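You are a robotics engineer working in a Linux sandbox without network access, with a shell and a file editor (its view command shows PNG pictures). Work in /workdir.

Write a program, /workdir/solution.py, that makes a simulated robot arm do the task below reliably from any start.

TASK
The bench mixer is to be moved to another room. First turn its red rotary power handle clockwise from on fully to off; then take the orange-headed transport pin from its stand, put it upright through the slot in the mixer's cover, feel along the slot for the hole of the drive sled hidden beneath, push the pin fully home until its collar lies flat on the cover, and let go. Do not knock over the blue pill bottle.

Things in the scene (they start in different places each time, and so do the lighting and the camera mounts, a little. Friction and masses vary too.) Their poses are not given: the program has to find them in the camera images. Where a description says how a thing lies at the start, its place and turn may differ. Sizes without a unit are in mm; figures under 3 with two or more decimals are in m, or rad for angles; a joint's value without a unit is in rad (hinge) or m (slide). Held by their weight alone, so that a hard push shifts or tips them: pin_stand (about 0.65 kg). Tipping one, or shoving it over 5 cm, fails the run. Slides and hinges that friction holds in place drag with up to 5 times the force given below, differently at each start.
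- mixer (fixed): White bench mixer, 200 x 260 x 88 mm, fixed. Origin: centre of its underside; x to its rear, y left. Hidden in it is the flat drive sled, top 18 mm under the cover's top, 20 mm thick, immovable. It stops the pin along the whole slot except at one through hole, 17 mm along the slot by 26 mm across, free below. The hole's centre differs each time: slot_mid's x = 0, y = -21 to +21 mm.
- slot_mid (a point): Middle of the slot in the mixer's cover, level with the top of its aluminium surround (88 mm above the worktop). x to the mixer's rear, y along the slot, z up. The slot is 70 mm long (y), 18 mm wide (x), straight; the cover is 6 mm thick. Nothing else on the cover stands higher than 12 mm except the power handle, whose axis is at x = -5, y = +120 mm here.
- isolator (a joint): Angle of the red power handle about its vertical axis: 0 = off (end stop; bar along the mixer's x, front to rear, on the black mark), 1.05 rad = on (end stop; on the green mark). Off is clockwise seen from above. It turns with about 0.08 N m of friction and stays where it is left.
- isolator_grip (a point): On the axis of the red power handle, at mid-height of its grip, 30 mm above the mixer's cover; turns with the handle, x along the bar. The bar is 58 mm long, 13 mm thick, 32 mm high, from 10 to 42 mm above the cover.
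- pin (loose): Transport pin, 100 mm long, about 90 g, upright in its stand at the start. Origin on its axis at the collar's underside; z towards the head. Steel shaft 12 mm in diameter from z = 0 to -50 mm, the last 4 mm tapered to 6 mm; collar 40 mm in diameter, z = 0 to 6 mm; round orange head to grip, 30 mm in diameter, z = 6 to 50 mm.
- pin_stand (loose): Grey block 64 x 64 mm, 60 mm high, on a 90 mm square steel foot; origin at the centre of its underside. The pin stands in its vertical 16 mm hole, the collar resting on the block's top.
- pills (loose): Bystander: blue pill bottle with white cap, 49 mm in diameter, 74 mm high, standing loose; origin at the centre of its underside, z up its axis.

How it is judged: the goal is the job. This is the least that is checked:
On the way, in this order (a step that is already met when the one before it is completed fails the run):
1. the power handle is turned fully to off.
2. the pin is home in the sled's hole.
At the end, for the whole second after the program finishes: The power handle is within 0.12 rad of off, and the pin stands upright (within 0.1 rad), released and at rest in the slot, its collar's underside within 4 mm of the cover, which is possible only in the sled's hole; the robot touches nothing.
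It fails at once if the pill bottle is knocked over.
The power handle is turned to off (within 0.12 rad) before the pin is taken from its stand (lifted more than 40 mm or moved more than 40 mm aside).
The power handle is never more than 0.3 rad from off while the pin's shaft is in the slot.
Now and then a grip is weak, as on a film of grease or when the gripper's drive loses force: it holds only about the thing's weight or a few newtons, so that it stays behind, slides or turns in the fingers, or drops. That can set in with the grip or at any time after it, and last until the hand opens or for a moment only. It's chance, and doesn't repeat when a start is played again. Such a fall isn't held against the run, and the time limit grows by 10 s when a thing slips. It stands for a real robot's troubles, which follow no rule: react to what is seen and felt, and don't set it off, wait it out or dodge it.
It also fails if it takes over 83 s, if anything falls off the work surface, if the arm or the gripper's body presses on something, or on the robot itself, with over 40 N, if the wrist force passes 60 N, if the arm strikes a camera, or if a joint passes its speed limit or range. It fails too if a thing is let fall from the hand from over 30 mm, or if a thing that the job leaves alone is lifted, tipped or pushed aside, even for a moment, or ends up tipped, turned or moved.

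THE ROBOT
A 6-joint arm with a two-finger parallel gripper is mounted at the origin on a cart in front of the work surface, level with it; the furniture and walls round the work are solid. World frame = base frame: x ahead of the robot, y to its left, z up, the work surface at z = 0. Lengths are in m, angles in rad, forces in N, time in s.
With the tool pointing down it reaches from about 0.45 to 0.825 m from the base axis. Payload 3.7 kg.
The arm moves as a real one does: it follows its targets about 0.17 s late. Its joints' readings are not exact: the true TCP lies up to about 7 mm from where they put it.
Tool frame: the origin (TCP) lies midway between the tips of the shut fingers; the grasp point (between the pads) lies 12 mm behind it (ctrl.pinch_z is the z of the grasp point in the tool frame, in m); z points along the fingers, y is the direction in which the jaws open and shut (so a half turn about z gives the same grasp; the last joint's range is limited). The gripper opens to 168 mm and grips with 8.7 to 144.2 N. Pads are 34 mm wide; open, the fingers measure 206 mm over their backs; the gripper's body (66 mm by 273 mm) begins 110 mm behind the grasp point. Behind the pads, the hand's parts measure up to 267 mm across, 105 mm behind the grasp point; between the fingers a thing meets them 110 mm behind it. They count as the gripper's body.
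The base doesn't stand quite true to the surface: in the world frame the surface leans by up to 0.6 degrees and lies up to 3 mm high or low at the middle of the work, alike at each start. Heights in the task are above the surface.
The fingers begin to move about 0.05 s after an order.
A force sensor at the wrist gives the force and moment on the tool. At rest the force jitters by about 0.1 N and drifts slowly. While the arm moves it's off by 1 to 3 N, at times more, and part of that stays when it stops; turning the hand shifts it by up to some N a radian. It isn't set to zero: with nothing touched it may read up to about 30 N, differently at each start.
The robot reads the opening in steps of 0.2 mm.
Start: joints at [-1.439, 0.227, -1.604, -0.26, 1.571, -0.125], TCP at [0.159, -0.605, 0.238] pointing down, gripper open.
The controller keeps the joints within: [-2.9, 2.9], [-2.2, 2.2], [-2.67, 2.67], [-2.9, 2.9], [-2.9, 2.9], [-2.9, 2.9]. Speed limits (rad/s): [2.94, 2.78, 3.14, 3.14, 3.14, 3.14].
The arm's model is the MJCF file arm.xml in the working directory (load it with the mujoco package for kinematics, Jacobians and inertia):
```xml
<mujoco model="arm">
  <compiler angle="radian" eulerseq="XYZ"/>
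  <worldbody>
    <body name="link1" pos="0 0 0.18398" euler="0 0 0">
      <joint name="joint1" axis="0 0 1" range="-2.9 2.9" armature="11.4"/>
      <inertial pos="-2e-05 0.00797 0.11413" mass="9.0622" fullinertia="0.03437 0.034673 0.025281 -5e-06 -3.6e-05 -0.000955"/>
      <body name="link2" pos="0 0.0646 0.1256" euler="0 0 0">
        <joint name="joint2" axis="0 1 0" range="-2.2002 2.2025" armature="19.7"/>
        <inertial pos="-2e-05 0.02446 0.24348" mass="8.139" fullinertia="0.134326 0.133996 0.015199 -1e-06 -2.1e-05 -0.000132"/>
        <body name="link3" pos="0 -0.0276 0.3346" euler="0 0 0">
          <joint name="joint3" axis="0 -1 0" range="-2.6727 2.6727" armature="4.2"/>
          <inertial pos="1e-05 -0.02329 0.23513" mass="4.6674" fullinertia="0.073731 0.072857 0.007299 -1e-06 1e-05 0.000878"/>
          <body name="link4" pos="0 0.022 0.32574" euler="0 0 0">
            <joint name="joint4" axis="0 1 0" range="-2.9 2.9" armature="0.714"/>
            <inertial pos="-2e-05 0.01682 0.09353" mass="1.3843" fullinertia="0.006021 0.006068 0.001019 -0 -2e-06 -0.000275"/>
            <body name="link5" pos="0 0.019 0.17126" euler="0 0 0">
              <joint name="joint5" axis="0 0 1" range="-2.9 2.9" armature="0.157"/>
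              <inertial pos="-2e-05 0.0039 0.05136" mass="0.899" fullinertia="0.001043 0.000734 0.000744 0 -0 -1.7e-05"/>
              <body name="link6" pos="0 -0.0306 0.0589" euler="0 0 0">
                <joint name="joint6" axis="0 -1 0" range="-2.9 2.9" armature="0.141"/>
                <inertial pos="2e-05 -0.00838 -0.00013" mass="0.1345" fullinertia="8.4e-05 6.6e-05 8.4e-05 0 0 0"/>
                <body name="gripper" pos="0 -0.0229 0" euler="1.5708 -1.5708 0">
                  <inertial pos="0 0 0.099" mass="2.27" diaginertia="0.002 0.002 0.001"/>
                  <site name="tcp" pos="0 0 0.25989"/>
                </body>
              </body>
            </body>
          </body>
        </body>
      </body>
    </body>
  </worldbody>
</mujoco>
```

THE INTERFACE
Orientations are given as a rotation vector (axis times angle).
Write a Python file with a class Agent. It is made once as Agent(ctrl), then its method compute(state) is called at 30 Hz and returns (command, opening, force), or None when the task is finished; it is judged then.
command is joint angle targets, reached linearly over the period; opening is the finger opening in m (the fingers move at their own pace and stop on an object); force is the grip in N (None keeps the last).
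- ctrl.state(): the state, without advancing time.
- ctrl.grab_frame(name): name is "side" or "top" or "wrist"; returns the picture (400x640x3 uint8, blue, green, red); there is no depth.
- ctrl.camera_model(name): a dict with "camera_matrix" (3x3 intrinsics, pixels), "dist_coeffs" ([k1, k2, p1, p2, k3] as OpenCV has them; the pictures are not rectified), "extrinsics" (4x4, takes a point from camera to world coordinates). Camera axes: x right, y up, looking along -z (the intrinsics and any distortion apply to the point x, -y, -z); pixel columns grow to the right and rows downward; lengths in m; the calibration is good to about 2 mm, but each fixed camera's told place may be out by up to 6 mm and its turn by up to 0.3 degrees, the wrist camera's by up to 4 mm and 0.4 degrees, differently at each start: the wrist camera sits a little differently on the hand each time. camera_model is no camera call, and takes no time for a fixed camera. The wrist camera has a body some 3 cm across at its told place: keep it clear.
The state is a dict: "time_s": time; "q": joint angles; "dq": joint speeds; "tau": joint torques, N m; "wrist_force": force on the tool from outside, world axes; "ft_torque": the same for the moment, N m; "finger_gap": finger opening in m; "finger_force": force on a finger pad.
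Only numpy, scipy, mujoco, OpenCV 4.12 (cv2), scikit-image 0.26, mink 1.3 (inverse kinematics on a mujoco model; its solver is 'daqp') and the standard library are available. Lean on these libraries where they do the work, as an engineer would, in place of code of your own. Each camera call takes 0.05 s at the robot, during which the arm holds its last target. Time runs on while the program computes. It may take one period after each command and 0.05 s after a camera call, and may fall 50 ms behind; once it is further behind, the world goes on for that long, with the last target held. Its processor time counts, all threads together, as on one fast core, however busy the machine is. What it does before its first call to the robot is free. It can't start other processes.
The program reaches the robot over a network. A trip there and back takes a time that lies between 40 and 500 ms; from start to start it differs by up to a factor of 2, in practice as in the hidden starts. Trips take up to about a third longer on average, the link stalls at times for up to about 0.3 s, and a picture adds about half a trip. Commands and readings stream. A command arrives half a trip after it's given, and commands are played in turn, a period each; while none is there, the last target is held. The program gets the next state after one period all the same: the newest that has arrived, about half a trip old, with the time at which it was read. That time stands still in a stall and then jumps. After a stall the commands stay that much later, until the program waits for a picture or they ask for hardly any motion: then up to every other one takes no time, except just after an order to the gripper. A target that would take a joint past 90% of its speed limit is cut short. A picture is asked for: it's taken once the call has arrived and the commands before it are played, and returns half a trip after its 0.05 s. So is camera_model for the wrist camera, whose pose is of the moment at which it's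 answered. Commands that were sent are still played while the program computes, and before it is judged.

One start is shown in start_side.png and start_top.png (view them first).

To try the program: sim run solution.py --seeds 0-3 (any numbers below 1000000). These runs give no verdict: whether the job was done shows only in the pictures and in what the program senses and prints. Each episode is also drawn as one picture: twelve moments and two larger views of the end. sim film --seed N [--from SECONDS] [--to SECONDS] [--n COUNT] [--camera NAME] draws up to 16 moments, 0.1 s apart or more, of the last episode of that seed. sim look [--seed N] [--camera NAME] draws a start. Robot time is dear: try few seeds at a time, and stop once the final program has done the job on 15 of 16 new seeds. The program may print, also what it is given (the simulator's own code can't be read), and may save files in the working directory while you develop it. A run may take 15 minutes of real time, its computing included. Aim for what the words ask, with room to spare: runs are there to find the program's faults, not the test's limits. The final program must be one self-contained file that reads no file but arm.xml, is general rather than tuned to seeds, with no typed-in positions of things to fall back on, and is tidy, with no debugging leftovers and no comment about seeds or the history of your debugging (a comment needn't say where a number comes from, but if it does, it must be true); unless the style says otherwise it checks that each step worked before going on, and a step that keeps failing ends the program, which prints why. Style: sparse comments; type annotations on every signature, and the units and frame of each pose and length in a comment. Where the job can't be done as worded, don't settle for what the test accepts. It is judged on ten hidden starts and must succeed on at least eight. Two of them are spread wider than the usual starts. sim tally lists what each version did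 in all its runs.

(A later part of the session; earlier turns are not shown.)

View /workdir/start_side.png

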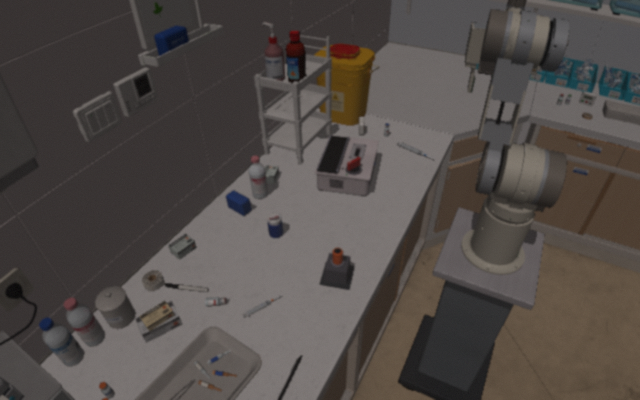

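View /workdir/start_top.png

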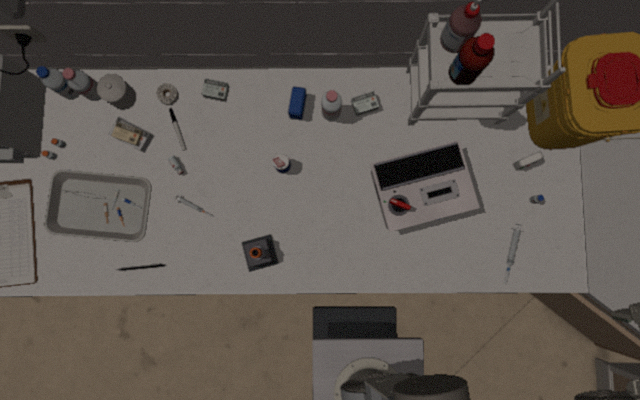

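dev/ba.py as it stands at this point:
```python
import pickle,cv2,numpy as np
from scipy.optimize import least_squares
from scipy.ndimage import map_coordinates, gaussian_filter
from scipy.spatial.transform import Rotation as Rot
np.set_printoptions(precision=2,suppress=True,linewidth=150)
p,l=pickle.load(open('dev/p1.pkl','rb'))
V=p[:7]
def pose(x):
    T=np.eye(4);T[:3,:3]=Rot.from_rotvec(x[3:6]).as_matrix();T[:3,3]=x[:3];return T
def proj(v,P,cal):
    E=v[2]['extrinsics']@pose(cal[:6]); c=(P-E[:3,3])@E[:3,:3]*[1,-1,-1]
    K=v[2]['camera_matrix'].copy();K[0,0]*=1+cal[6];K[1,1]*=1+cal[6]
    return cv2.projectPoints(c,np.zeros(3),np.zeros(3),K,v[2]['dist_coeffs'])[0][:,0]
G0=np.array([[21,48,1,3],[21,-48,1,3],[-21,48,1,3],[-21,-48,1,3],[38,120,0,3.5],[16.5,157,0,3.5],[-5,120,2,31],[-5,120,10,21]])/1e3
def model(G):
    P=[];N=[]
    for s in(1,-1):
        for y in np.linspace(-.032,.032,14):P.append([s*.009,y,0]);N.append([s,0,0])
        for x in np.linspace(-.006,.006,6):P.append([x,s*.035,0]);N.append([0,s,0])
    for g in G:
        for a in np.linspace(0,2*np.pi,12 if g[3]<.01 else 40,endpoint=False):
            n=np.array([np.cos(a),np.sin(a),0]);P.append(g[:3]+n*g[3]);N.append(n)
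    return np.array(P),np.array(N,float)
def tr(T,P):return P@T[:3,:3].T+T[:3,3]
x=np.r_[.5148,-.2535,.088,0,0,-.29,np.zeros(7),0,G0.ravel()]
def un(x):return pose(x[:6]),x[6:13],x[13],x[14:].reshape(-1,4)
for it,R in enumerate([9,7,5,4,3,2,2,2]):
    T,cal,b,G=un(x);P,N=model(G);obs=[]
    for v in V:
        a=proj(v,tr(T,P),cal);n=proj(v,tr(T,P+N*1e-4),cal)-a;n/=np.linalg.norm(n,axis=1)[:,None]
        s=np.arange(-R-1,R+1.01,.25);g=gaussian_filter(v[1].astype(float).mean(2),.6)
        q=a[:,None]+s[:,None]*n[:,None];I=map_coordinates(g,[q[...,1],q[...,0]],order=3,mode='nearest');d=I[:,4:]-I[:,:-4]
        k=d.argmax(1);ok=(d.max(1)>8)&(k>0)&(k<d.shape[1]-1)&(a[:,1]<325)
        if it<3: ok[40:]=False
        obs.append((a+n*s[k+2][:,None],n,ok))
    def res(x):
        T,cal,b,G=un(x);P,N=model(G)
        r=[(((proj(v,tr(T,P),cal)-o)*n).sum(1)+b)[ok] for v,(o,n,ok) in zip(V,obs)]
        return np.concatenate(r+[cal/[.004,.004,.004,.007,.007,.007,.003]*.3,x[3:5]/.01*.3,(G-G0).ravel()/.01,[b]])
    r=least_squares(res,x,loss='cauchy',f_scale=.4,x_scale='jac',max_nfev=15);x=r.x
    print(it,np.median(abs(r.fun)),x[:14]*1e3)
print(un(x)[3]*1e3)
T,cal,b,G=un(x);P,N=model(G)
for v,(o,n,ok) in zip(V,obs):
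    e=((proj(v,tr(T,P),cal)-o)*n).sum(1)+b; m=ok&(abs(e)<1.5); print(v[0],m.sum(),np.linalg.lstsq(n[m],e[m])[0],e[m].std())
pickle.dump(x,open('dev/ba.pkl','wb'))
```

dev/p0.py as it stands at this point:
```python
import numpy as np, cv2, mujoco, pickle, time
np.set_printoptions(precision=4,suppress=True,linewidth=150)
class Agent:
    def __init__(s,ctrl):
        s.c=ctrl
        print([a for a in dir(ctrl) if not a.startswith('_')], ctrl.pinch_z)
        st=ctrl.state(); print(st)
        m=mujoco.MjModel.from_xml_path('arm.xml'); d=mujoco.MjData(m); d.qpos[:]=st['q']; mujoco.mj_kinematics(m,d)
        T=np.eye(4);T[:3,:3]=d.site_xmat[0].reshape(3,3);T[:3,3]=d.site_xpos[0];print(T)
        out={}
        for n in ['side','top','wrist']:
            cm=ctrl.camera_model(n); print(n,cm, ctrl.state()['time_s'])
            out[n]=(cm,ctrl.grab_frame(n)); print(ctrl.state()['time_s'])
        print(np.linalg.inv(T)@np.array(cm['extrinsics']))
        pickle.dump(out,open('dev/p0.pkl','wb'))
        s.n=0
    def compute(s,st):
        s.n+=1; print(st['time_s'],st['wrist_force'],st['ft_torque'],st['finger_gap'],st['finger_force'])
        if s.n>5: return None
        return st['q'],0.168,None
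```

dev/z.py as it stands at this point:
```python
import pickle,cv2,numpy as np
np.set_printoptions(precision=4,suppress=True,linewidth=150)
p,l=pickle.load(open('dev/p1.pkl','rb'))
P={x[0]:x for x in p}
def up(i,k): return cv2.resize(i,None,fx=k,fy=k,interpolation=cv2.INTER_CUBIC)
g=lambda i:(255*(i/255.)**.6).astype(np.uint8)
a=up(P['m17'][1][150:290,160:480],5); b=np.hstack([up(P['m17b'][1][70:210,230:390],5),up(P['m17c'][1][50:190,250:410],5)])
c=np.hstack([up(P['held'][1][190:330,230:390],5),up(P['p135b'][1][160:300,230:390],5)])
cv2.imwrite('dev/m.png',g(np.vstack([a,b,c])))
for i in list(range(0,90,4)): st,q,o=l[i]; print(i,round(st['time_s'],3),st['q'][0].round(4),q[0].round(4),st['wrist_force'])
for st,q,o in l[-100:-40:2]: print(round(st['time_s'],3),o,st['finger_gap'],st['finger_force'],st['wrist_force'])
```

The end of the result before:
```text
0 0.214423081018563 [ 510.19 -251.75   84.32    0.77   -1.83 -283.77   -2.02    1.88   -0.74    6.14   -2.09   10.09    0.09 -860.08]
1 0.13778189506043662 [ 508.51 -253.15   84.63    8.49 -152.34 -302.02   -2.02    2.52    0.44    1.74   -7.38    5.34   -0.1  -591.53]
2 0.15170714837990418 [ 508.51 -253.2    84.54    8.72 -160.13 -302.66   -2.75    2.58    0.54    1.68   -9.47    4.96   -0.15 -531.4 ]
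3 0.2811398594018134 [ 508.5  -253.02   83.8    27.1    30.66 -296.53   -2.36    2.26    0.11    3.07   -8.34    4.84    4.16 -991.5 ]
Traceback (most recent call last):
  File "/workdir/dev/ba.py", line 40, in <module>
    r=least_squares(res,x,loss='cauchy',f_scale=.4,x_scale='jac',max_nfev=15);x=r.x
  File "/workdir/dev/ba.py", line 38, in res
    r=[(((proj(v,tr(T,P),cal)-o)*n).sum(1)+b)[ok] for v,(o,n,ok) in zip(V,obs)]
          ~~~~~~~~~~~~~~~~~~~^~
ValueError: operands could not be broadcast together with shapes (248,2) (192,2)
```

```bash
cd /workdir; python - <<'E'
s=open('dev/ba.py').read()
s=s.replace("for g in G:","for i,g in enumerate(G):").replace("12 if g[3]<.01 else 40","12 if i<6 else 40")
s=s.replace("    T,cal,b,G=un(x);P,N=model(G);obs=[]","""    if it==3:
        T,cal,b,G=un(x);v=V[1];E=v[2]['extrinsics']@pose(cal[:6]);E=np.linalg.inv(T)@E
        for i,u in enumerate([(874,228),(1491,244),(863,486),(1463,498),(372,111),(143,239)]):
            u=(np.array(u)+.5)/5-.5+[160,150];q=cv2.undistortPoints(u[None,None],v[2]['camera_matrix'],v[2]['dist_coeffs'])[0,0]
            d=E[:3,:3]@[q[0],-q[1],-1];G0[i,:2]=(E[:3,3]-d*E[2,3]/d[2])[:2]
        print(G0*1e3);x[14:]=G0.ravel()
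    T,cal,b,G=un(x);P,N=model(G);obs=[]""").replace("x[3:5]/.01*.3","x[3:5]/.003").replace("[9,7,5,4,3,2,2,2]","[9,7,5,3,3,2,2,2]")
open('dev/ba.py','w').write(s)
E
python dev/ba.py
```

```text
0 0.1614585872204827 [ 511.   -251.25   84.94    0.06   -0.01 -294.86   -2.62    2.15   -0.73    6.8    -2.28    5.51   -0.2  -908.2 ]
1 0.17502996270563564 [  508.69  -253.16    86.24     0.17    -0.28  -293.65    -2.44     2.42     0.68     1.28    -9.37     5.64     0.73 -1087.95]
2 0.12941411411574322 [  508.72  -253.16    86.19     0.12    -0.28  -292.33    -2.35     2.37     0.62     1.49    -9.09     6.04     0.83 -1111.38]
[[ 19.23  45.57   1.     3.  ]
 [ 19.3  -46.87   1.     3.  ]
 [-21.05  45.67   1.     3.  ]
 [-20.92 -47.03   1.     3.  ]
 [ 34.77 119.34   0.     3.5 ]
 [ 14.73 153.87   0.     3.5 ]
 [ -5.   120.     2.    31.  ]
 [ -5.   120.    10.    21.  ]]
3 0.19724923760005608 [ 508.52 -252.95   84.19   25.95   30.67 -295.1    -2.13    2.02    0.51    3.49   -7.41    4.47    4.31 -973.19]
4 0.21387164458699118 [ 508.51 -252.94   83.38   27.8    27.85 -297.2    -1.99    2.22   -0.27    3.46   -6.99    4.5     4.14 -968.79]
5 0.22367359576064666 [ 508.51 -252.94   83.36   26.79   28.22 -296.93   -2.07    2.18   -0.29    3.6    -7.22    4.49    4.02 -979.18]
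6 0.22943033756942727 [ 508.51 -252.93   83.32   27.34   27.75 -297.98   -2.03    2.17   -0.26    3.65   -7.12    4.34    4.38 -982.43]
7 0.23202824834175495 [ 508.51 -252.95   83.32   27.7    27.57 -297.12   -2.11    2.16   -0.25    3.7    -7.33    4.61    4.25 -974.58]
[[ 19.79  46.02   2.94   3.54]
 [ 20.08 -45.47   5.63   3.51]
 [-20.02  45.88   2.18   3.57]
 [-19.76 -45.61   4.52   3.57]
 [ 34.5  119.63  -0.59   3.96]
 [ 14.46 154.19  -2.19   4.25]
 [ -5.18 119.38   0.42  30.41]
 [ -5.33 119.55   6.25  20.54]]
m24 167 [ 0.05 -0.02] 0.2685942719108559
m17 165 [ 0.16 -0.07] 0.34637472707314376
m17b 145 [-0.04 -0.06] 0.32816254779001736
m17c 154 [-0.01  0.04] 0.3657177546956817
h 97 [-0.13  0.06] 0.3892045185132789
s 121 [0.02 0.04] 0.3921263455674033
shut 162 [-0.1   0.13] 0.37092714874482624
```

```bash
cd /workdir; python - <<'E'
s=open('dev/ba.py').read()
s=s.replace("def tr(T,P)","""def wall(v,T,P,N,h):
    c=(np.linalg.inv(T)@v[2]['extrinsics'])[:3,3];P=P.copy();f=((P-c)*N).sum(1)>0;f[40:]=False;P[f,2]=-h;return P
def tr(T,P)""")
s=s.replace("0,G0.ravel()]","0,G0.ravel(),.006]").replace("x[14:].reshape","x[14:-1].reshape").replace("x[14:]=","x[14:-1]=")
s=s.replace("a=proj(v,tr(T,P),cal);n=proj(v,tr(T,P+N*1e-4),cal)-a","W=wall(v,T,P,N,x[-1]);a=proj(v,tr(T,W),cal);n=proj(v,tr(T,W+N*1e-4),cal)-a")
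s=s.replace("proj(v,tr(T,P),cal)-o","proj(v,tr(T,wall(v,T,P,N,x[-1])),cal)-o")
s=s.replace("        return np.concatenate(r+","        r=[np.sign(e)*.4*np.sqrt(np.log1p((e/.4)**2)) for e in r]\n        return np.concatenate(r+").replace("loss='cauchy',f_scale=.4,","").replace("x[3:5]/.003","x[3:5]/.02").replace("x[:14]*1e3","x[:14]*1e3,x[-1]*1e3")
open('dev/ba.py','w').write(s)
E
python dev/ba.py
```

```text
0 0.0806958882327225 [ 508.47 -252.81   89.77    1.49    1.06 -295.74   -0.11    2.06    0.56    2.03   -0.9     3.67    1.01 -315.71] 6.738241540355752
1 0.054449745590759685 [ 508.61 -252.95   87.87    6.09    2.96 -294.25   -1.72    2.13    0.55    2.52   -6.06    5.65    0.56 -386.94] 5.247255703879506
2 0.10455353062700218 [ 508.61 -252.97   87.83    5.23    3.54 -294.24   -1.87    2.06    0.5     2.94   -6.47    5.56    0.5  -350.49] 5.504203230997025
[[ 19.82  45.9    1.     3.  ]
 [ 19.93 -46.02   1.     3.  ]
 [-20.11  45.99   1.     3.  ]
 [-19.98 -46.12   1.     3.  ]
 [ 35.22 119.21   0.     3.5 ]
 [ 15.33 153.44   0.     3.5 ]
 [ -5.   120.     2.    31.  ]
 [ -5.   120.    10.    21.  ]]
3 0.13546982372904126 [ 508.72 -252.95   86.64    8.46   23.96 -293.73   -2.1     1.99   -0.35    4.33   -7.22    5.07    4.31 -363.23] 6.225415019668519
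4 0.13282978103279458 [ 508.69 -252.96   86.29    9.33   22.09 -294.6    -1.96    2.13   -0.22    4.08   -6.76    4.92    5.22 -345.84] 6.158887638641432
5 0.13681847460898397 [ 508.69 -252.96   86.48    9.9    22.2  -294.73   -2.01    2.06   -0.25    4.14   -6.95    4.84    4.65 -358.95] 6.076367357494658
6 0.13330745513979658 [ 508.69 -252.96   86.38   10.47   22.04 -294.68   -1.95    2.06   -0.22    4.18   -6.75    4.96    4.8  -356.88] 6.0348270995006015
7 0.1319081747680082 [ 508.7  -252.95   86.42    9.64   22.7  -294.74   -2.01    2.11   -0.27    4.02   -6.95    4.84    4.78 -362.93] 6.041521997980592
[[ 19.81  45.89   0.17   3.1 ]
 [ 19.93 -45.68   1.31   3.04]
 [-19.98  45.82  -0.15   3.07]
 [-19.9  -45.7    0.54   3.08]
 [ 34.68 119.52  -2.09   3.51]
 [ 14.71 154.13  -2.71   3.79]
 [ -5.03 119.35  -0.9   29.99]
 [ -5.14 119.36   4.82  20.08]]
m24 168 [ 0.05 -0.03] 0.2671801479529774
m17 163 [ 0.09 -0.1 ] 0.2614472003120221
m17b 147 [ 0.03 -0.02] 0.23184085069582133
m17c 155 [-0.04  0.03] 0.33843209424093085
h 97 [-0.14  0.03] 0.34002842841771824
s 122 [-0.06  0.03] 0.34941103735759516
shut 162 [-0.07  0.11] 0.33680387473064477
```

```bash
cd /workdir; for s in $(seq 13 36); do sim look --seed $s --camera top >/dev/null; done; ls pics | wc -l; cat > dev/col.py <<'E'
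import cv2,numpy as np,pickle
from scipy import ndimage as ni
for i in range(5,41):
    im=cv2.GaussianBlur(cv2.imread(f'pics/look_{i}.png').astype(np.float32),(0,0),.7)
    w=np.median(im[150:280,200:560].reshape(-1,3),0); im*=w.mean()/w
    b,g,r=cv2.split(im);d=r-b
    m=(d>12)&(d>.22*r);m[:110]=0;m[295:]=0;m[:,:150]=0;m[:,540:]=0
    L,n=ni.label(m);o=[]
    for k in range(1,n+1):
        s=L==k
        if s.sum()>12 and s.sum()<400:o.append('a%d h%.2f s%.2f d%d @%d,%d'%(s.sum(),(g-b)[s].sum()/d[s].sum(),np.percentile((d/r)[s],80),d[s].max(),*ni.center_of_mass(s)[::-1]))
    print(i,w.astype(int),' | '.join(o))
E
python dev/col.py; python -c "
import cv2,numpy as np
ims=[cv2.imread(f'pics/look_{i}.png')[70:310,170:560] for i in range(17,41)]
cv2.imwrite('dev/m.png',np.vstack([np.hstack(ims[i:i+4]) for i in range(0,24,4)]))"
```

View /workdir/dev/m.png

```text
42
5 [113 124 132] a307 h0.68 s0.78 d35 @533,121 | a113 h0.32 s0.69 d70 @254,178 | a146 h0.02 s0.77 d86 @382,221
6 [122 129 134] a338 h0.69 s0.74 d46 @532,122 | a167 h0.02 s0.79 d78 @417,175 | a112 h0.36 s0.68 d68 @220,249 | a40 h0.53 s0.29 d20 @535,288
7 [122 126 130] a225 h0.69 s0.78 d37 @535,122 | a102 h0.29 s0.62 d77 @270,180 | a157 h0.02 s0.75 d82 @433,183
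8 [133 132 132] a153 h0.03 s0.74 d94 @329,178 | a106 h0.43 s0.63 d72 @256,222
9 [130 127 127] a152 h0.05 s0.75 d92 @329,195 | a102 h0.44 s0.62 d69 @267,210 | a44 h0.53 s0.45 d18 @533,292
10 [113 112 115] a334 h0.65 s0.53 d27 @533,127 | a132 h0.02 s0.60 d68 @386,171 | a88 h0.47 s0.47 d49 @270,191
11 [113 113 115] a106 h0.45 s0.63 d61 @254,209 | a151 h0.03 s0.75 d81 @372,230 | a17 h0.57 s0.23 d21 @499,292
12 [137 133 131] a49 h0.29 s0.32 d18 @323,113 | a39 h0.29 s0.28 d37 @276,169 | a165 h0.07 s0.75 d98 @372,200 | a115 h0.50 s0.59 d72 @250,252 | a60 h0.51 s0.43 d21 @531,292
13 [126 127 129] a155 h0.67 s0.84 d33 @536,123 | a143 h0.03 s0.76 d88 @385,208 | a113 h0.46 s0.62 d65 @232,235
14 [126 133 141] a128 h0.01 s0.60 d72 @365,195 | a94 h0.27 s0.52 d61 @257,243 | a61 h0.50 s0.27 d18 @532,290
15 [118 123 128] a304 h0.70 s0.75 d46 @535,127 | a13 h-0.00 s0.27 d30 @284,174 | a107 h0.31 s0.70 d66 @281,207 | a158 h0.02 s0.80 d77 @407,214
16 [128 129 131] a142 h0.02 s0.74 d88 @354,169 | a111 h0.41 s0.66 d71 @206,245
17 [122 127 129] a95 h0.66 s0.53 d31 @536,118 | a138 h0.01 s0.61 d79 @352,177 | a101 h0.31 s0.53 d63 @241,230
18 [126 133 140] a292 h0.69 s0.77 d37 @534,125 | a24 h-0.03 s0.26 d35 @208,187 | a100 h0.33 s0.65 d74 @299,217 | a154 h0.01 s0.74 d93 @374,223
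19 [129 130 131] a141 h0.64 s0.56 d28 @536,121 | a136 h0.04 s0.58 d75 @342,208 | a89 h0.45 s0.44 d52 @267,219
20 [130 130 130] a275 h0.67 s0.81 d34 @534,123 | a151 h0.03 s0.77 d94 @391,182 | a109 h0.41 s0.66 d71 @237,246 | a25 h0.58 s0.40 d18 @535,292
21 [102 113 114] a167 h0.59 s0.52 d23 @535,119 | a19 h-0.02 s0.26 d29 @234,160 | a96 h0.28 s0.49 d46 @288,184 | a136 h-0.00 s0.62 d69 @363,197
22 [112 120 125] a262 h0.70 s0.78 d36 @534,124 | a138 h0.01 s0.77 d78 @359,185 | a92 h0.31 s0.63 d69 @290,258 | a13 h0.54 s0.30 d20 @534,293
23 [117 122 125] a136 h0.01 s0.74 d77 @381,189 | a95 h0.29 s0.50 d52 @242,210
24 [115 121 125] a120 h0.35 s0.70 d87 @248,201 | a141 h0.02 s0.77 d78 @336,223
25 [125 125 126] a40 h0.72 s0.67 d22 @538,117 | a100 h0.34 s0.48 d53 @228,215 | a131 h0.02 s0.64 d75 @342,221
26 [135 133 134] a158 h0.04 s0.75 d98 @421,250 | a114 h0.51 s0.61 d71 @230,254
27 [102 110 118] a58 h0.74 s0.43 d40 @535,113 | a111 h0.29 s0.69 d65 @299,175 | a147 h-0.00 s0.78 d70 @347,208
28 [118 118 120] a88 h0.65 s0.81 d26 @537,119 | a132 h0.02 s0.56 d67 @411,228 | a99 h0.53 s0.60 d61 @234,251
29 [124 130 136] a21 h0.71 s0.35 d20 @537,112 | a97 h0.27 s0.51 d56 @255,234 | a148 h0.02 s0.63 d77 @414,242
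30 [124 124 125] a374 h0.66 s0.55 d27 @532,128 | a95 h0.39 s0.54 d55 @301,186 | a146 h0.02 s0.65 d79 @398,209
31 [118 120 121] a15 h0.70 s0.46 d19 @537,111 | a36 h0.08 s0.26 d29 @264,137 | a99 h0.36 s0.69 d63 @273,218 | a144 h0.02 s0.79 d90 @334,232 | a14 h0.63 s0.23 d23 @163,286 | a19 h0.61 s0.23 d23 @177,290 | a13 h0.62 s0.23 d22 @212,288 | a23 h0.60 s0.23 d22 @228,289 | a13 h0.61 s0.23 d22 @183,288 | a20 h0.62 s0.23 d23 @259,289 | a51 h0.61 s0.23 d23 @270,289 | a16 h0.61 s0.23 d22 @290,290 | a16 h0.63 s0.23 d22 @188,292 | a25 h0.61 s0.23 d23 @318,290 | a21 h0.60 s0.23 d23 @342,291 | a14 h0.63 s0.23 d22 @394,291 | a15 h0.61 s0.23 d22 @431,292 | a22 h0.60 s0.23 d23 @459,293 | a13 h0.62 s0.23 d22 @499,293
32 [127 128 132] a155 h0.02 s0.76 d92 @376,166 | a110 h0.37 s0.67 d74 @222,263
33 [116 124 131] a345 h0.69 s0.78 d34 @534,128 | a149 h0.01 s0.76 d89 @382,237 | a90 h0.31 s0.63 d62 @295,238
34 [118 120 123] a269 h0.69 s0.82 d29 @534,125 | a143 h0.01 s0.75 d76 @384,214 | a112 h0.32 s0.59 d61 @224,256
35 [131 132 130] a13 h0.71 s0.49 d18 @537,111 | a57 h0.12 s0.27 d39 @271,141 | a126 h0.38 s0.64 d71 @223,192 | a147 h0.03 s0.73 d85 @378,221 | a369 h0.64 s0.24 d26 @245,293 | a217 h0.63 s0.23 d26 @413,293
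36 [114 114 115] a139 h0.02 s0.74 d81 @344,224 | a85 h0.51 s0.59 d54 @296,244
37 [127 128 130] a197 h0.71 s0.81 d31 @536,125 | a109 h0.42 s0.66 d72 @274,207 | a146 h0.01 s0.78 d94 @397,227
38 [127 127 127] a247 h0.60 s0.50 d29 @534,120 | a137 h0.03 s0.59 d75 @385,204 | a108 h0.38 s0.48 d52 @224,241
39 [117 124 123] a359 h0.61 s0.53 d28 @533,128 | a92 h0.29 s0.45 d47 @266,184 | a126 h-0.01 s0.57 d64 @378,244
40 [126 125 125] a206 h0.60 s0.52 d27 @536,124 | a154 h0.03 s0.65 d81 @415,216 | a100 h0.47 s0.50 d56 @299,234
```

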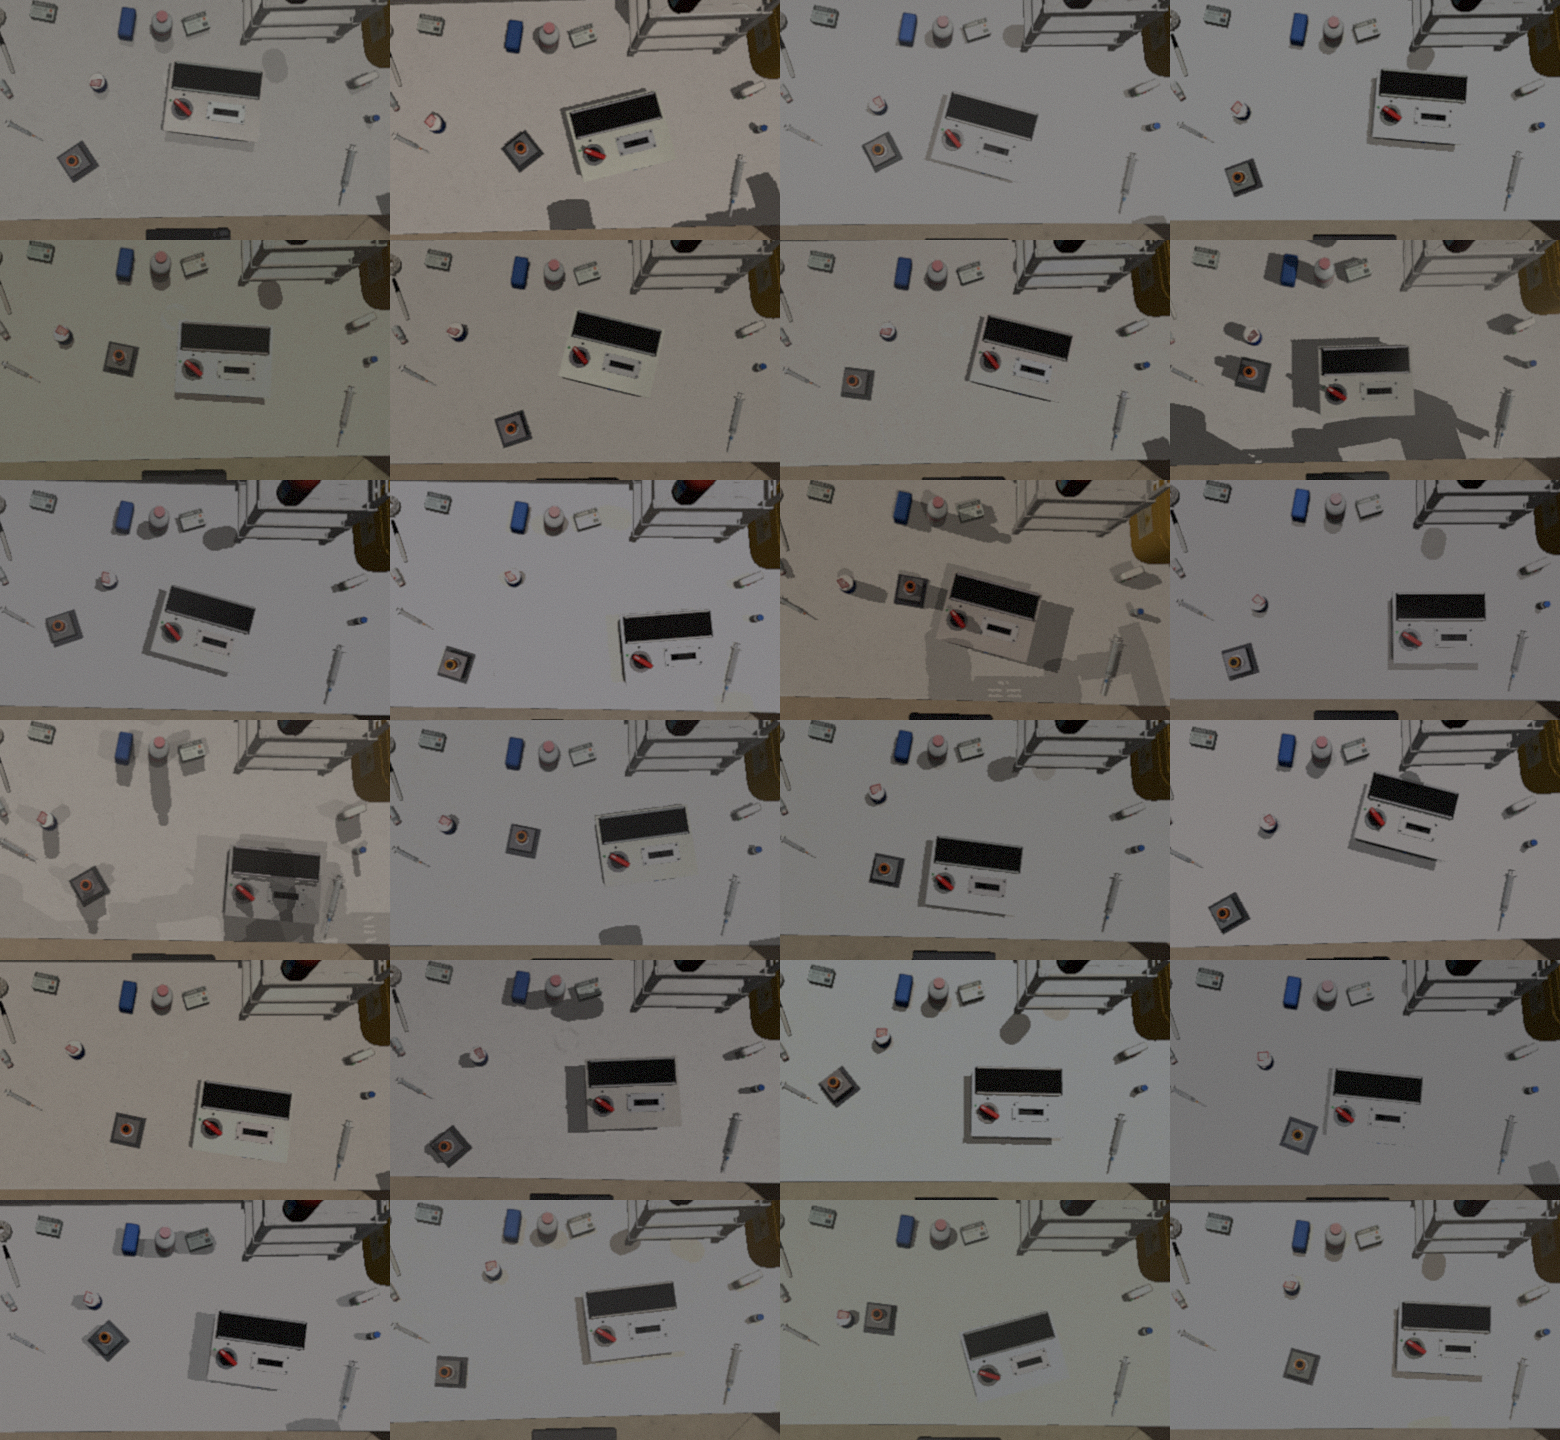

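```bash
cd /workdir; cat > solution.py <<'E'
"""Switch the bench mixer off, then seat its transport pin in the hidden drive sled.

Units are m, rad, N and s. Poses are 4x4 matrices in the world (base) frame unless a comment
names another frame. The mixer's frame is slot_mid; the pin's has its origin under the collar
and z towards the head.
"""
from collections.abc import Callable, Generator
from dataclasses import dataclass, replace
from typing import Any

import cv2
import mink
import mujoco
import numpy as np
from scipy import ndimage
from scipy.optimize import least_squares
from scipy.spatial.transform import Rotation
from skimage.measure import find_contours

Array = np.ndarray
type Steps[T] = Generator[None, None, T]  # yields once per control period

DT = 1 / 30
UP = np.array([0.0, 0.0, 1.0])
JOINT_SPEED = np.array([2.94, 2.78, 3.14, 3.14, 3.14, 3.14])  # rad/s
FULL_OPENING = 0.168  # m

# Mixer: m, in its frame, but for COVER_HEIGHT, which is above the worktop.
COVER_HEIGHT = 0.088
COVER_THICKNESS = 0.006
SLOT_HALF = np.array([0.009, 0.035])
SLED_DEPTH = 0.018
HOLE_RANGE = 0.021
HANDLE_AXIS = np.array([-0.005, 0.120, 0.0])
HANDLE_TOP = 0.042
HANDLE_ON = 1.05  # rad
# Dark discs on the cover as x, y, z, radius: four screws, two marks, the dial and its hub.
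COVER_DISCS = [(x, y, 0.0005, 0.003) for x in (-0.02, 0.02) for y in (-0.046, 0.046)] + [
    (0.035, 0.120, 0.0, 0.0035), (0.0149, 0.1547, 0.0, 0.0035),
    (-0.005, 0.120, 0.001, 0.030), (-0.005, 0.120, 0.007, 0.020)]

# Pin: m, in its frame, but for STAND_HEIGHT, which is above the worktop.
SHAFT_LENGTH = 0.050
COLLAR_TOP = 0.006
HEAD_TOP = 0.050
HEAD_RADIUS = 0.015
CAP_RADIUS = 0.010
STAND_HEIGHT = 0.060

RED = (-0.2, 0.16)  # ranges of (G - B) / (R - B)
ORANGE = (0.18, 0.62)


class Failure(Exception):
    """A step did not work; the message says why."""


# ---------------------------------------------------------------- geometry

def pose(position: Any = (0, 0, 0), rotvec: Any = (0, 0, 0)) -> Array:
    """Pose from a position (m) and a rotation vector (rad) in the parent frame."""
    result = np.eye(4)
    result[:3, :3] = cv2.Rodrigues(np.array(rotvec, float))[0]
    result[:3, 3] = position
    return result


def rotvec_of(frame: Array) -> Array:
    return Rotation.from_matrix(frame[:3, :3]).as_rotvec()


def transform(frame: Array, points: Any) -> Array:
    return np.asarray(points) @ frame[:3, :3].T + frame[:3, 3]


def shifted(frame: Array, offset: Any) -> Array:
    """The frame moved by an offset in its parent's axes (m)."""
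    return pose(offset) @ frame


def heading(vector: Array) -> float:
    return float(np.arctan2(vector[1], vector[0]))


def tool_down(position: Any, yaw: float) -> Array:
    """Tool pose at a position (m), fingers along the parent's -z, x at yaw (rad)."""
    return pose(position, UP * yaw) @ pose(rotvec=(np.pi, 0, 0))


def circle(count: int) -> Array:
    """Unit vectors spread evenly round the z axis."""
    angles = np.linspace(0, 2 * np.pi, count, endpoint=False)
    return np.column_stack([np.cos(angles), np.sin(angles), np.zeros(count)])


# ---------------------------------------------------------------- vision

DIRECTIONS = circle(32)[:, :2]
RIM = circle(40)


@dataclass
class View:
    """An undistorted, white-balanced picture."""
    image: Array  # blue, green, red
    matrix: Array  # intrinsics, pixels
    camera: Array  # camera pose, world
    tool: Array  # tool pose when it was taken, world
    gap: float  # finger opening, m

    def project(self, points: Array) -> Array:
        """World points (m) to pixels."""
        local = (points - self.camera[:3, 3]) @ self.camera[:3, :3] * (1, -1, -1)
        return local @ self.matrix[:2].T / local[:, 2:]

    def lift(self, pixel: Array, height: float) -> Array:
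        """The world point (m) seen at a pixel, given its z."""
        ray = self.camera[:3, :3] @ (np.linalg.solve(self.matrix, [*pixel, 1]) * (1, -1, -1))
        return self.camera[:3, 3] + ray * (height - self.camera[2, 3]) / ray[2]

    def scale(self, point: Array) -> float:
        """Pixels per m at a world point."""
        return float(self.matrix[0, 0] / ((self.camera[:3, 3] - point) @ self.camera[:3, 2]))

    def clear_of_hand(self, pixels: Array) -> Array:
        """Which pixels of a wrist picture lie inside it and are not hidden by the gripper."""
        side = self.gap / 2 - 0.008  # m, tool frame, as are the points below
        left, right, body = self.project(transform(
            self.tool, [(0.013, -side, 0), (0.013, side, 0), (0.017, 0, -0.08)]))
        u, v = pixels.T
        inside = (u > 8) & (u < self.image.shape[1] - 8) & (v > 8) & (v < body[1])
        return inside & ((v < left[1]) | ((u > left[0]) & (u < right[0])))


def make_view(frame: Array, model: dict[str, Any], camera: Array, tool: Array, gap: float) -> View:
    matrix = np.asarray(model["camera_matrix"], float)
    image = cv2.undistort(frame, matrix, np.asarray(model["dist_coeffs"], float))
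    image = cv2.GaussianBlur(image.astype(np.float32), (0, 0), 0.6)
    sample = image[::6, ::6].reshape(-1, 3) + 1
    sample = sample[sample[:, 0] >= np.median(sample[:, 0])]
    return View(image / np.median(sample / sample[:, 1:2], axis=0), matrix, camera, tool, gap)


def colour_blobs(view: View, hue: tuple[float, float], saturation: float) -> list[tuple[Array, Array]]:
    """Mask and centre (pixels) of each patch of a warm colour, the largest first."""
    blue, green, red = cv2.split(view.image)
    warmth = red - blue
    mask = ((warmth > 14) & (warmth > saturation * red)
            & (green - blue > hue[0] * warmth) & (green - blue < hue[1] * warmth))
    mask = cv2.morphologyEx(mask.astype(np.uint8), cv2.MORPH_OPEN, np.ones((2, 2), np.uint8))
    mask = cv2.morphologyEx(mask, cv2.MORPH_CLOSE, np.ones((2, 2), np.uint8), anchor=(0, 0))
    _, labels, stats, centres = cv2.connectedComponentsWithStats(mask)
    order = 1 + np.argsort(-stats[1:, cv2.CC_STAT_AREA])
    return [(labels == i, centres[i]) for i in order[:30] if stats[i, cv2.CC_STAT_AREA] >= 12]


def sightings(view: View, hue: tuple[float, float], height: float) -> list[Array]:
    """World points (m) at a height where a patch the size of handle or pin head is within reach."""
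    found = []
    for mask, centre in colour_blobs(view, hue, 0.33):
        point = view.lift(centre, height)
        area = mask.sum() / view.scale(point) ** 2  # m^2
        if 2e-4 < area < 2.6e-3 and 0.3 < np.hypot(*point[:2]) < 0.88 and point[0] > 0.25:
            found.append(point)
    return found


def blob_near(view: View, hue: tuple[float, float], point: Array, reach: float) -> Array | None:
    """Mask of the largest patch of a colour within reach (m) of a world point."""
    pixel, scale = view.project(point[None])[0], view.scale(point)
    for mask, centre in colour_blobs(view, hue, 0.42):
        if np.linalg.norm(centre - pixel) < reach * scale and 2e-4 < mask.sum() / scale ** 2 < 4e-3:
            return mask
    return None


def support(pixels: Array) -> Array:
    """Extent of a set of pixels in each of DIRECTIONS, which describes its convex hull."""
    return (pixels @ DIRECTIONS.T).max(axis=0)


def outlines(view: View, mask: Array) -> tuple[Array, Array | None]:
    """Sub-pixel support of a warm patch, and of the dark hole in it if there is one."""
    x, y, width, height = cv2.boundingRect(mask.astype(np.uint8))
    x0, y0 = max(x - 6, 0), max(y - 6, 0)
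    window = np.s_[y0:y + height + 6, x0:x + width + 6]
    image, core = view.image[window], mask[window]
    warmth = image[..., 2] - image[..., 0]
    level = np.maximum(ndimage.maximum_filter(warmth * core, 5), 14)
    share = warmth / level * ndimage.binary_dilation(core, iterations=2)
    curves = [c[:, ::-1] + (x0 - 1, y0 - 1) for c in find_contours(np.pad(share, 1), 0.5)]
    curves.sort(key=lambda c: -cv2.contourArea(c.astype(np.float32)))
    for curve in curves[1:]:
        u, v = curve.mean(axis=0).round().astype(int)
        if len(curve) > 40 and view.image[v, u, 2] < 0.7 * np.percentile(image[..., 2][core], 80):
            return support(curves[0]), support(curve)
    return support(curves[0]), None


def softened(errors: Array, scale: float) -> Array:
    """Residuals whose squares add up to a Cauchy loss."""
    return np.sign(errors) * np.sqrt(np.log1p((errors / scale) ** 2))


def cover_edges(view: View, mixer: Array) -> tuple[Array, Array]:
    """Edge points on the cover (m, mixer frame) and their dark-to-bright normals in the picture."""
    points, normals = [], []
    for sign in (-1, 1):
        points += [(sign * SLOT_HALF[0], y, 0) for y in np.linspace(-0.031, 0.031, 16)]
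        points += [(x, sign * SLOT_HALF[1], 0) for x in np.linspace(-0.005, 0.005, 6)]
        normals += [(sign, 0, 0)] * 16 + [(0, sign, 0)] * 6
    points, normals = np.array(points, float), np.array(normals, float)
    # Where the camera sees the slot's wall, the black begins at the wall's lower edge.
    eye = transform(np.linalg.inv(mixer), view.camera[:3, 3])
    points[((points - eye) * normals).sum(axis=1) > 0, 2] = -COVER_THICKNESS
    for *centre, radius in COVER_DISCS:
        rim = circle(8 if radius < 0.01 else 28)
        points, normals = np.vstack([points, centre + radius * rim]), np.vstack([normals, rim])
    across = view.project(transform(mixer, points + 1e-4 * normals)) - view.project(transform(mixer, points))
    return points, across / np.linalg.norm(across, axis=1, keepdims=True)


def match_cover(view: View, guesses: list[Array], reach: int) -> tuple[float, Array, Array]:
    """Score, mixer pose and picture shift (pixels, up to reach) that best match the cover's edges."""
    shade = cv2.GaussianBlur(np.log(view.image.mean(axis=2) + 15).astype(np.float32), (0, 0), 0.8)
    size = (2 * reach + 1, 2 * reach + 1)
    slopes = [np.lib.stride_tricks.sliding_window_view(np.pad(s, reach), size) for s in np.gradient(shade)]
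    best = (-np.inf, guesses[0], np.zeros(2))
    for mixer in guesses:
        points, normals = cover_edges(view, mixer)
        u, v = np.clip(view.project(transform(mixer, points)).round().astype(int),
                       0, np.array(shade.shape[::-1]) - 1).T
        normals = normals.astype(np.float32)[..., None, None]
        score = np.clip(slopes[1][v, u] * normals[:, 0] + slopes[0][v, u] * normals[:, 1], -0.1, 0.1).mean(axis=0)
        if score.max() > best[0]:
            best = (float(score.max()), mixer, np.array(np.unravel_index(score.argmax(), size))[::-1] - reach)
    return best


def mixer_at(handle: Array, yaw: float) -> Array:
    """Mixer pose with its handle's axis through a world point (m)."""
    return pose([*handle[:2], COVER_HEIGHT], UP * yaw) @ pose(-HANDLE_AXIS)


def spot_mixer(view: View) -> Array:
    """Rough mixer pose from the top camera: a red bar with the cover's pattern round it."""
    bars = sightings(view, RED, COVER_HEIGHT + 0.035)
    guesses = [mixer_at(bar, yaw) for bar in bars for yaw in np.arange(-np.pi / 2, np.pi / 2, 0.03)]
    if not guesses:
        raise Failure("the top camera shows no red handle")
    score, mixer, shift = match_cover(view, guesses, 3)
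    if score < 0.02:
        raise Failure("the top camera shows no slot beside the red handle")
    return pose(view.lift(view.project(mixer[None, :3, 3])[0] + shift, COVER_HEIGHT), rotvec_of(mixer))


def find_edges(view: View, mixer: Array, shift: Array, reach: float) -> tuple[Array, Array, Array]:
    """Cover points (m, mixer frame), the pixels where their edges are found, and the normals."""
    points, normals = cover_edges(view, mixer)
    expected = view.project(transform(mixer, points)) + shift
    steps = np.arange(-reach - 0.75, reach + 0.76, 0.25)
    samples = (expected[:, None] + steps[:, None] * normals[:, None]).astype(np.float32)
    profile = cv2.remap(view.image, samples, None, cv2.INTER_CUBIC).mean(axis=2)
    rise = profile[:, 6:] - profile[:, :-6]
    peak = rise.argmax(axis=1)
    good = (rise.max(axis=1) > 8) & (peak > 0) & (peak < rise.shape[1] - 1) & view.clear_of_hand(expected)
    return points[good], (expected + steps[peak + 3, None] * normals)[good], normals[good]


def fit_mixer(views: list[View], guess: Array) -> tuple[Array, Array]:
    """Mixer pose, and the wrist camera's true pose in its told frame, from views at several yaws."""
    yaws = np.linspace(-0.045, 0.045, 7)
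    _, guess, _ = match_cover(views[0], [guess @ pose(rotvec=UP * yaw) for yaw in yaws], 28)
    shifts = [match_cover(view, [guess], 32)[2] for view in views]
    # Mixer position and turn, camera position and turn, edge bias (pixels).
    prior = np.r_[guess[:3, 3], rotvec_of(guess), np.zeros(7)]
    spread = np.r_[0.05, 0.05, 0.01, 0.01, 0.01, 0.1, [0.002] * 3, [0.004] * 3, 0.3]

    def unpack(x: Array) -> tuple[Array, list[View]]:
        return pose(x[:3], x[3:6]), [replace(v, camera=v.camera @ pose(x[6:9], x[9:12])) for v in views]

    def errors(x: Array) -> list[Array]:
        mixer, cameras = unpack(x)
        return [((view.project(transform(mixer, points)) - pixels) * normals).sum(axis=1) + x[12]
                for view, (points, pixels, normals) in zip(cameras, edges)]

    x = prior
    for reach in (4.0, 3.0, 2.0):
        mixer, cameras = unpack(x)
        edges = [find_edges(view, mixer, shift, reach) for view, shift in zip(cameras, shifts)]
        x = least_squares(lambda x: np.r_[softened(np.concatenate(errors(x)), reach / 4), (x - prior) / spread],
                          x, x_scale=spread, max_nfev=15, ftol=1e-4).x
        shifts = [np.zeros(2)] * len(views)
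    if min((abs(e) < 0.8).sum() for e in errors(x)) < 50:
        raise Failure("the mixer's cover does not match the wrist pictures")
    return pose(x[:3], x[3:6]), pose(x[6:9], x[9:12])


def handle_angle(view: View, mixer: Array) -> float:
    """Angle of the power handle (rad, 0 = off) from its red outline."""
    mask = blob_near(view, RED, transform(mixer, HANDLE_AXIS + UP * 0.03), 0.03)
    if mask is None:
        raise Failure("the wrist camera does not see the power handle")
    outline, _ = outlines(view, mask)
    corners = [(x, y, z) for x in (-0.028, 0.028) for y in (-0.006, 0.006) for z in (0.011, HANDLE_TOP - 0.001)]
    angles = np.arange(-0.3, HANDLE_ON + 0.3, 0.01)
    misfit = [np.var(support(view.project(transform(mixer @ pose(HANDLE_AXIS, UP * a), corners))) - outline)
              for a in angles]
    return float(angles[np.argmin(misfit)])


def fit_pin(views: list[View], guess: Array, reach: float) -> tuple[Array, float] | None:
    """Pin pose and misfit (pixels) from its orange head and black cap, within reach (m) of a guess."""
    seen = []
    for view in views:
        mask = blob_near(view, ORANGE, transform(guess, UP * 0.03), reach)
        if mask is None:
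            return None
        seen.append(outlines(view, mask))
    head = np.vstack([HEAD_RADIUS * RIM + UP * z for z in (COLLAR_TOP, HEAD_TOP)])
    cap = CAP_RADIUS * RIM + UP * HEAD_TOP
    spread = np.array([0.03, 0.03, 0.03, 0.5, 0.5])

    def placed(x: Array) -> Array:
        return guess @ pose(x[:3] + UP * 0.03, [*x[3:], 0]) @ pose(-UP * 0.03)

    def errors(x: Array) -> Array:
        pin = placed(x)
        return np.concatenate([support(view.project(transform(pin, shape))) - outline
                               for view, pair in zip(views, seen)
                               for shape, outline in zip((head, cap), pair) if outline is not None])

    x = np.zeros(5)
    for scale in (20.0, 0.7):
        x = least_squares(lambda x: np.r_[scale * softened(errors(x), scale), x / spread],
                          x, x_scale=spread, max_nfev=20, ftol=1e-4).x
    return placed(x), float(np.mean(abs(errors(x))))
E
cat > dev/t1.py <<'E'
import sys;sys.path.insert(0,'.')
from solution import *
import pickle,time
np.set_printoptions(precision=4,suppress=True,linewidth=150)
o=pickle.load(open('dev/p0.pkl','rb'));cm=o['top'][0]
for i in range(5,41):
    t=time.process_time();v=make_view(cv2.imread(f'pics/look_{i}.png'),cm,cm['extrinsics'],np.eye(4),0)
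    m=spot_mixer(v);print(i,m[:3,3],rotvec_of(m)[2].round(2),round(match_cover(v,[m],3)[0],3),sightings(v,ORANGE,.1),round(time.process_time()-t,2))
m=spot_mixer(make_view(o['top'][1],cm,cm['extrinsics'],np.eye(4),0));print(m[:3,3],rotvec_of(m))
p,l=pickle.load(open('dev/p1.pkl','rb'))
V={x[0]:make_view(x[1],x[2],x[2]['extrinsics'],x[3],x[4]) for x in p}
for ks in (['m17','m17b'],['m24','m17b'],['m17','m17c'],['m17','h'],['m24','m17','m17b','m17c','h','shut']):
    t=time.process_time();M,c=fit_mixer([V[k] for k in ks],m);print(ks,M[:3,3],rotvec_of(M),c[:3,3],rotvec_of(c),time.process_time()-t)
V={k:replace(v,camera=v.camera@c) for k,v in V.items()}
for k in ['m24','m17','m17b','h','s','shut']:print(k,handle_angle(V[k],M))
for ks in (['p20'],['p135'],['p135b'],['p20','p135'],['p135','p135b'],['p08'],['grip'],['held']):
    t=time.process_time();P,e=fit_pin([V[k] for k in ks],pose([.523,.369,.06+.08*(ks==['held'])]),.04);print(ks,P[:3,3],P[:3,2],e,time.process_time()-t, (np.linalg.inv(V[ks[0]].tool)@P)[:3,3])
E
OMP_NUM_THREADS=1 python dev/t1.py
```

```text
5 [ 0.532  -0.1356  0.088 ] 0.29 0.086 [array([0.611 , 0.3243, 0.1   ])] 0.08
6 [ 0.5962 -0.2374  0.088 ] -0.22 0.082 [array([0.418, 0.412, 0.1  ])] 0.07
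7 [ 0.6104 -0.2827  0.088 ] 0.08 0.085 [array([0.6036, 0.2788, 0.1   ])] 0.07
8 [ 0.5867 -0.0005  0.088 ] -0.22 0.084 [array([0.4906, 0.3166, 0.1   ]), array([ 0.2568, -0.5053,  0.1   ]), array([ 0.286 , -0.4744,  0.1   ])] 0.08
9 [0.5545 0.0001 0.088 ] -0.1 0.081 [array([0.5215, 0.2871, 0.1   ])] 0.08
10 [ 0.6227 -0.1532  0.088 ] -0.1 0.078 [array([0.573 , 0.2794, 0.1   ])] 0.07
11 [ 0.4554 -0.1168  0.088 ] -0.13 0.084 [array([0.5241, 0.323 , 0.1   ])] 0.07
12 [ 0.5765 -0.114   0.088 ] 0.2 0.08 [array([ 0.7408, -0.4523,  0.1   ]), array([0.4081, 0.3315, 0.1   ]), array([ 0.2891, -0.5782,  0.1   ])] 0.08
13 [ 0.5505 -0.1507  0.088 ] 0.17 0.081 [array([0.4555, 0.381 , 0.1   ])] 0.07
14 [ 0.5451 -0.0946  0.088 ] -0.19 0.081 [array([0.4351, 0.313 , 0.1   ])] 0.07
15 [ 0.4837 -0.2056  0.088 ] -0.28 0.085 [array([0.5302, 0.2486, 0.1   ])] 0.07
16 [ 0.6119 -0.0639  0.088 ] -0.22 0.083 [array([0.4272, 0.4506, 0.1   ])] 0.07
17 [ 0.6023 -0.0633  0.088 ] -0.13 0.081 [array([0.4687, 0.3562, 0.1   ])] 0.07
18 [ 0.5203 -0.1175  0.088 ] 0.26 0.082 [array([0.5038, 0.1986, 0.1   ])] 0.07
19 [ 0.5024 -0.0341  0.088 ] -0.25 0.075 [array([0.4987, 0.2871, 0.1   ])] 0.07
20 [ 0.5925 -0.1673  0.088 ] -0.07 0.084 [array([0.4236, 0.3664, 0.1   ])] 0.07
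21 [ 0.5544 -0.0917  0.088 ] -0.07 0.083 [array([0.5926, 0.2305, 0.1   ])] 0.07
22 [ 0.566  -0.0782  0.088 ] -0.25 0.089 [array([0.3943, 0.2244, 0.1   ])] 0.07
23 [ 0.5538 -0.1356  0.088 ] -0.25 0.082 [array([0.5232, 0.3559, 0.1   ])] 0.07
24 [ 0.4976 -0.0193  0.088 ] 0.05 0.081 [array([0.5472, 0.3391, 0.1   ])] 0.07
25 [ 0.4663 -0.0314  0.088 ] -0.25 0.079 [array([0.5094, 0.3943, 0.1   ])] 0.07
26 [ 0.4294 -0.2446  0.088 ] 0.08 0.079 [array([0.4043, 0.3866, 0.1   ])] 0.07
27 [ 0.4998 -0.0437  0.088 ] -0.25 0.077 [array([0.6175, 0.2009, 0.1   ])] 0.07
28 [ 0.48  -0.22   0.088] 0.02 0.073 [array([0.4106, 0.3754, 0.1   ])] 0.07
29 [ 0.4298 -0.2276  0.088 ] -0.1 0.074 [array([0.4567, 0.3186, 0.1   ])] 0.07
30 [ 0.5448 -0.1856  0.088 ] 0.14 0.082 [array([0.5903, 0.1961, 0.1   ])] 0.07
31 [ 0.4531 -0.0128  0.088 ] -0.13 0.084 [array([0.5021, 0.2704, 0.1   ])] 0.07
32 [ 0.6151 -0.1248  0.088 ] -0.25 0.087 [array([0.3806, 0.4056, 0.1   ])] 0.07
33 [ 0.437  -0.1404  0.088 ] -0.13 0.084 [array([0.447 , 0.2103, 0.1   ])] 0.06
34 [ 0.5212 -0.1451  0.088 ] 0.05 0.081 [array([0.3995, 0.4025, 0.1   ])] 0.07
35 [ 0.4959 -0.1326  0.088 ] -0.01 0.078 [array([0.572 , 0.4086, 0.1   ])] 0.07
36 [ 0.4769 -0.0408  0.088 ] -0.1 0.081 [array([0.4303, 0.2062, 0.1   ])] 0.07
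37 [ 0.4654 -0.1826  0.088 ] -0.13 0.083 [array([0.5315, 0.2688, 0.1   ])] 0.07
38 [ 0.5581 -0.1506  0.088 ] 0.14 0.078 [array([0.4375, 0.4021, 0.1   ])] 0.07
39 [ 0.4658 -0.1256  0.088 ] 0.26 0.081 [array([ 0.7594, -0.439 ,  0.1   ]), array([0.5955, 0.29  , 0.1   ]), array([ 0.7211, -0.4566,  0.1   ]), array([ 0.7083, -0.5132,  0.1   ])] 0.07
40 [ 0.503 -0.231  0.088] -0.04 0.08 [array([0.4584, 0.2   , 0.1   ])] 0.07
[ 0.5177 -0.2523  0.088 ] [ 0.      0.     -0.2808]
['m17', 'm17b'] [ 0.508  -0.2531  0.0865] [ 0.0001  0.0101 -0.3008] [0.0001 0.0018 0.0005] [ 0.0047 -0.0004 -0.0001] 0.06962358999999996
['m24', 'm17b'] [ 0.5084 -0.2531  0.0866] [ 0.0001  0.0108 -0.3003] [0.0002 0.0017 0.0005] [ 0.005  -0.0009 -0.0002] 0.05736489999999961
['m17', 'm17c'] [ 0.5081 -0.2532  0.0866] [-0.0028  0.0127 -0.3006] [-0.0002  0.0027  0.0008] [ 0.0017 -0.0017 -0.0005] 0.06025586000000027
Traceback (most recent call last):
  File "/workdir/dev/t1.py", line 13, in <module>
    t=time.process_time();M,c=fit_mixer([V[k] for k in ks],m);print(ks,M[:3,3],rotvec_of(M),c[:3,3],rotvec_of(c),time.process_time()-t)
                              ~~~~~~~~~^^^^^^^^^^^^^^^^^^^^^^
  File "/workdir/solution.py", line 295, in fit_mixer
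    raise Failure("the mixer's cover does not match the wrist pictures")
solution.Failure: the mixer's cover does not match the wrist pictures
```

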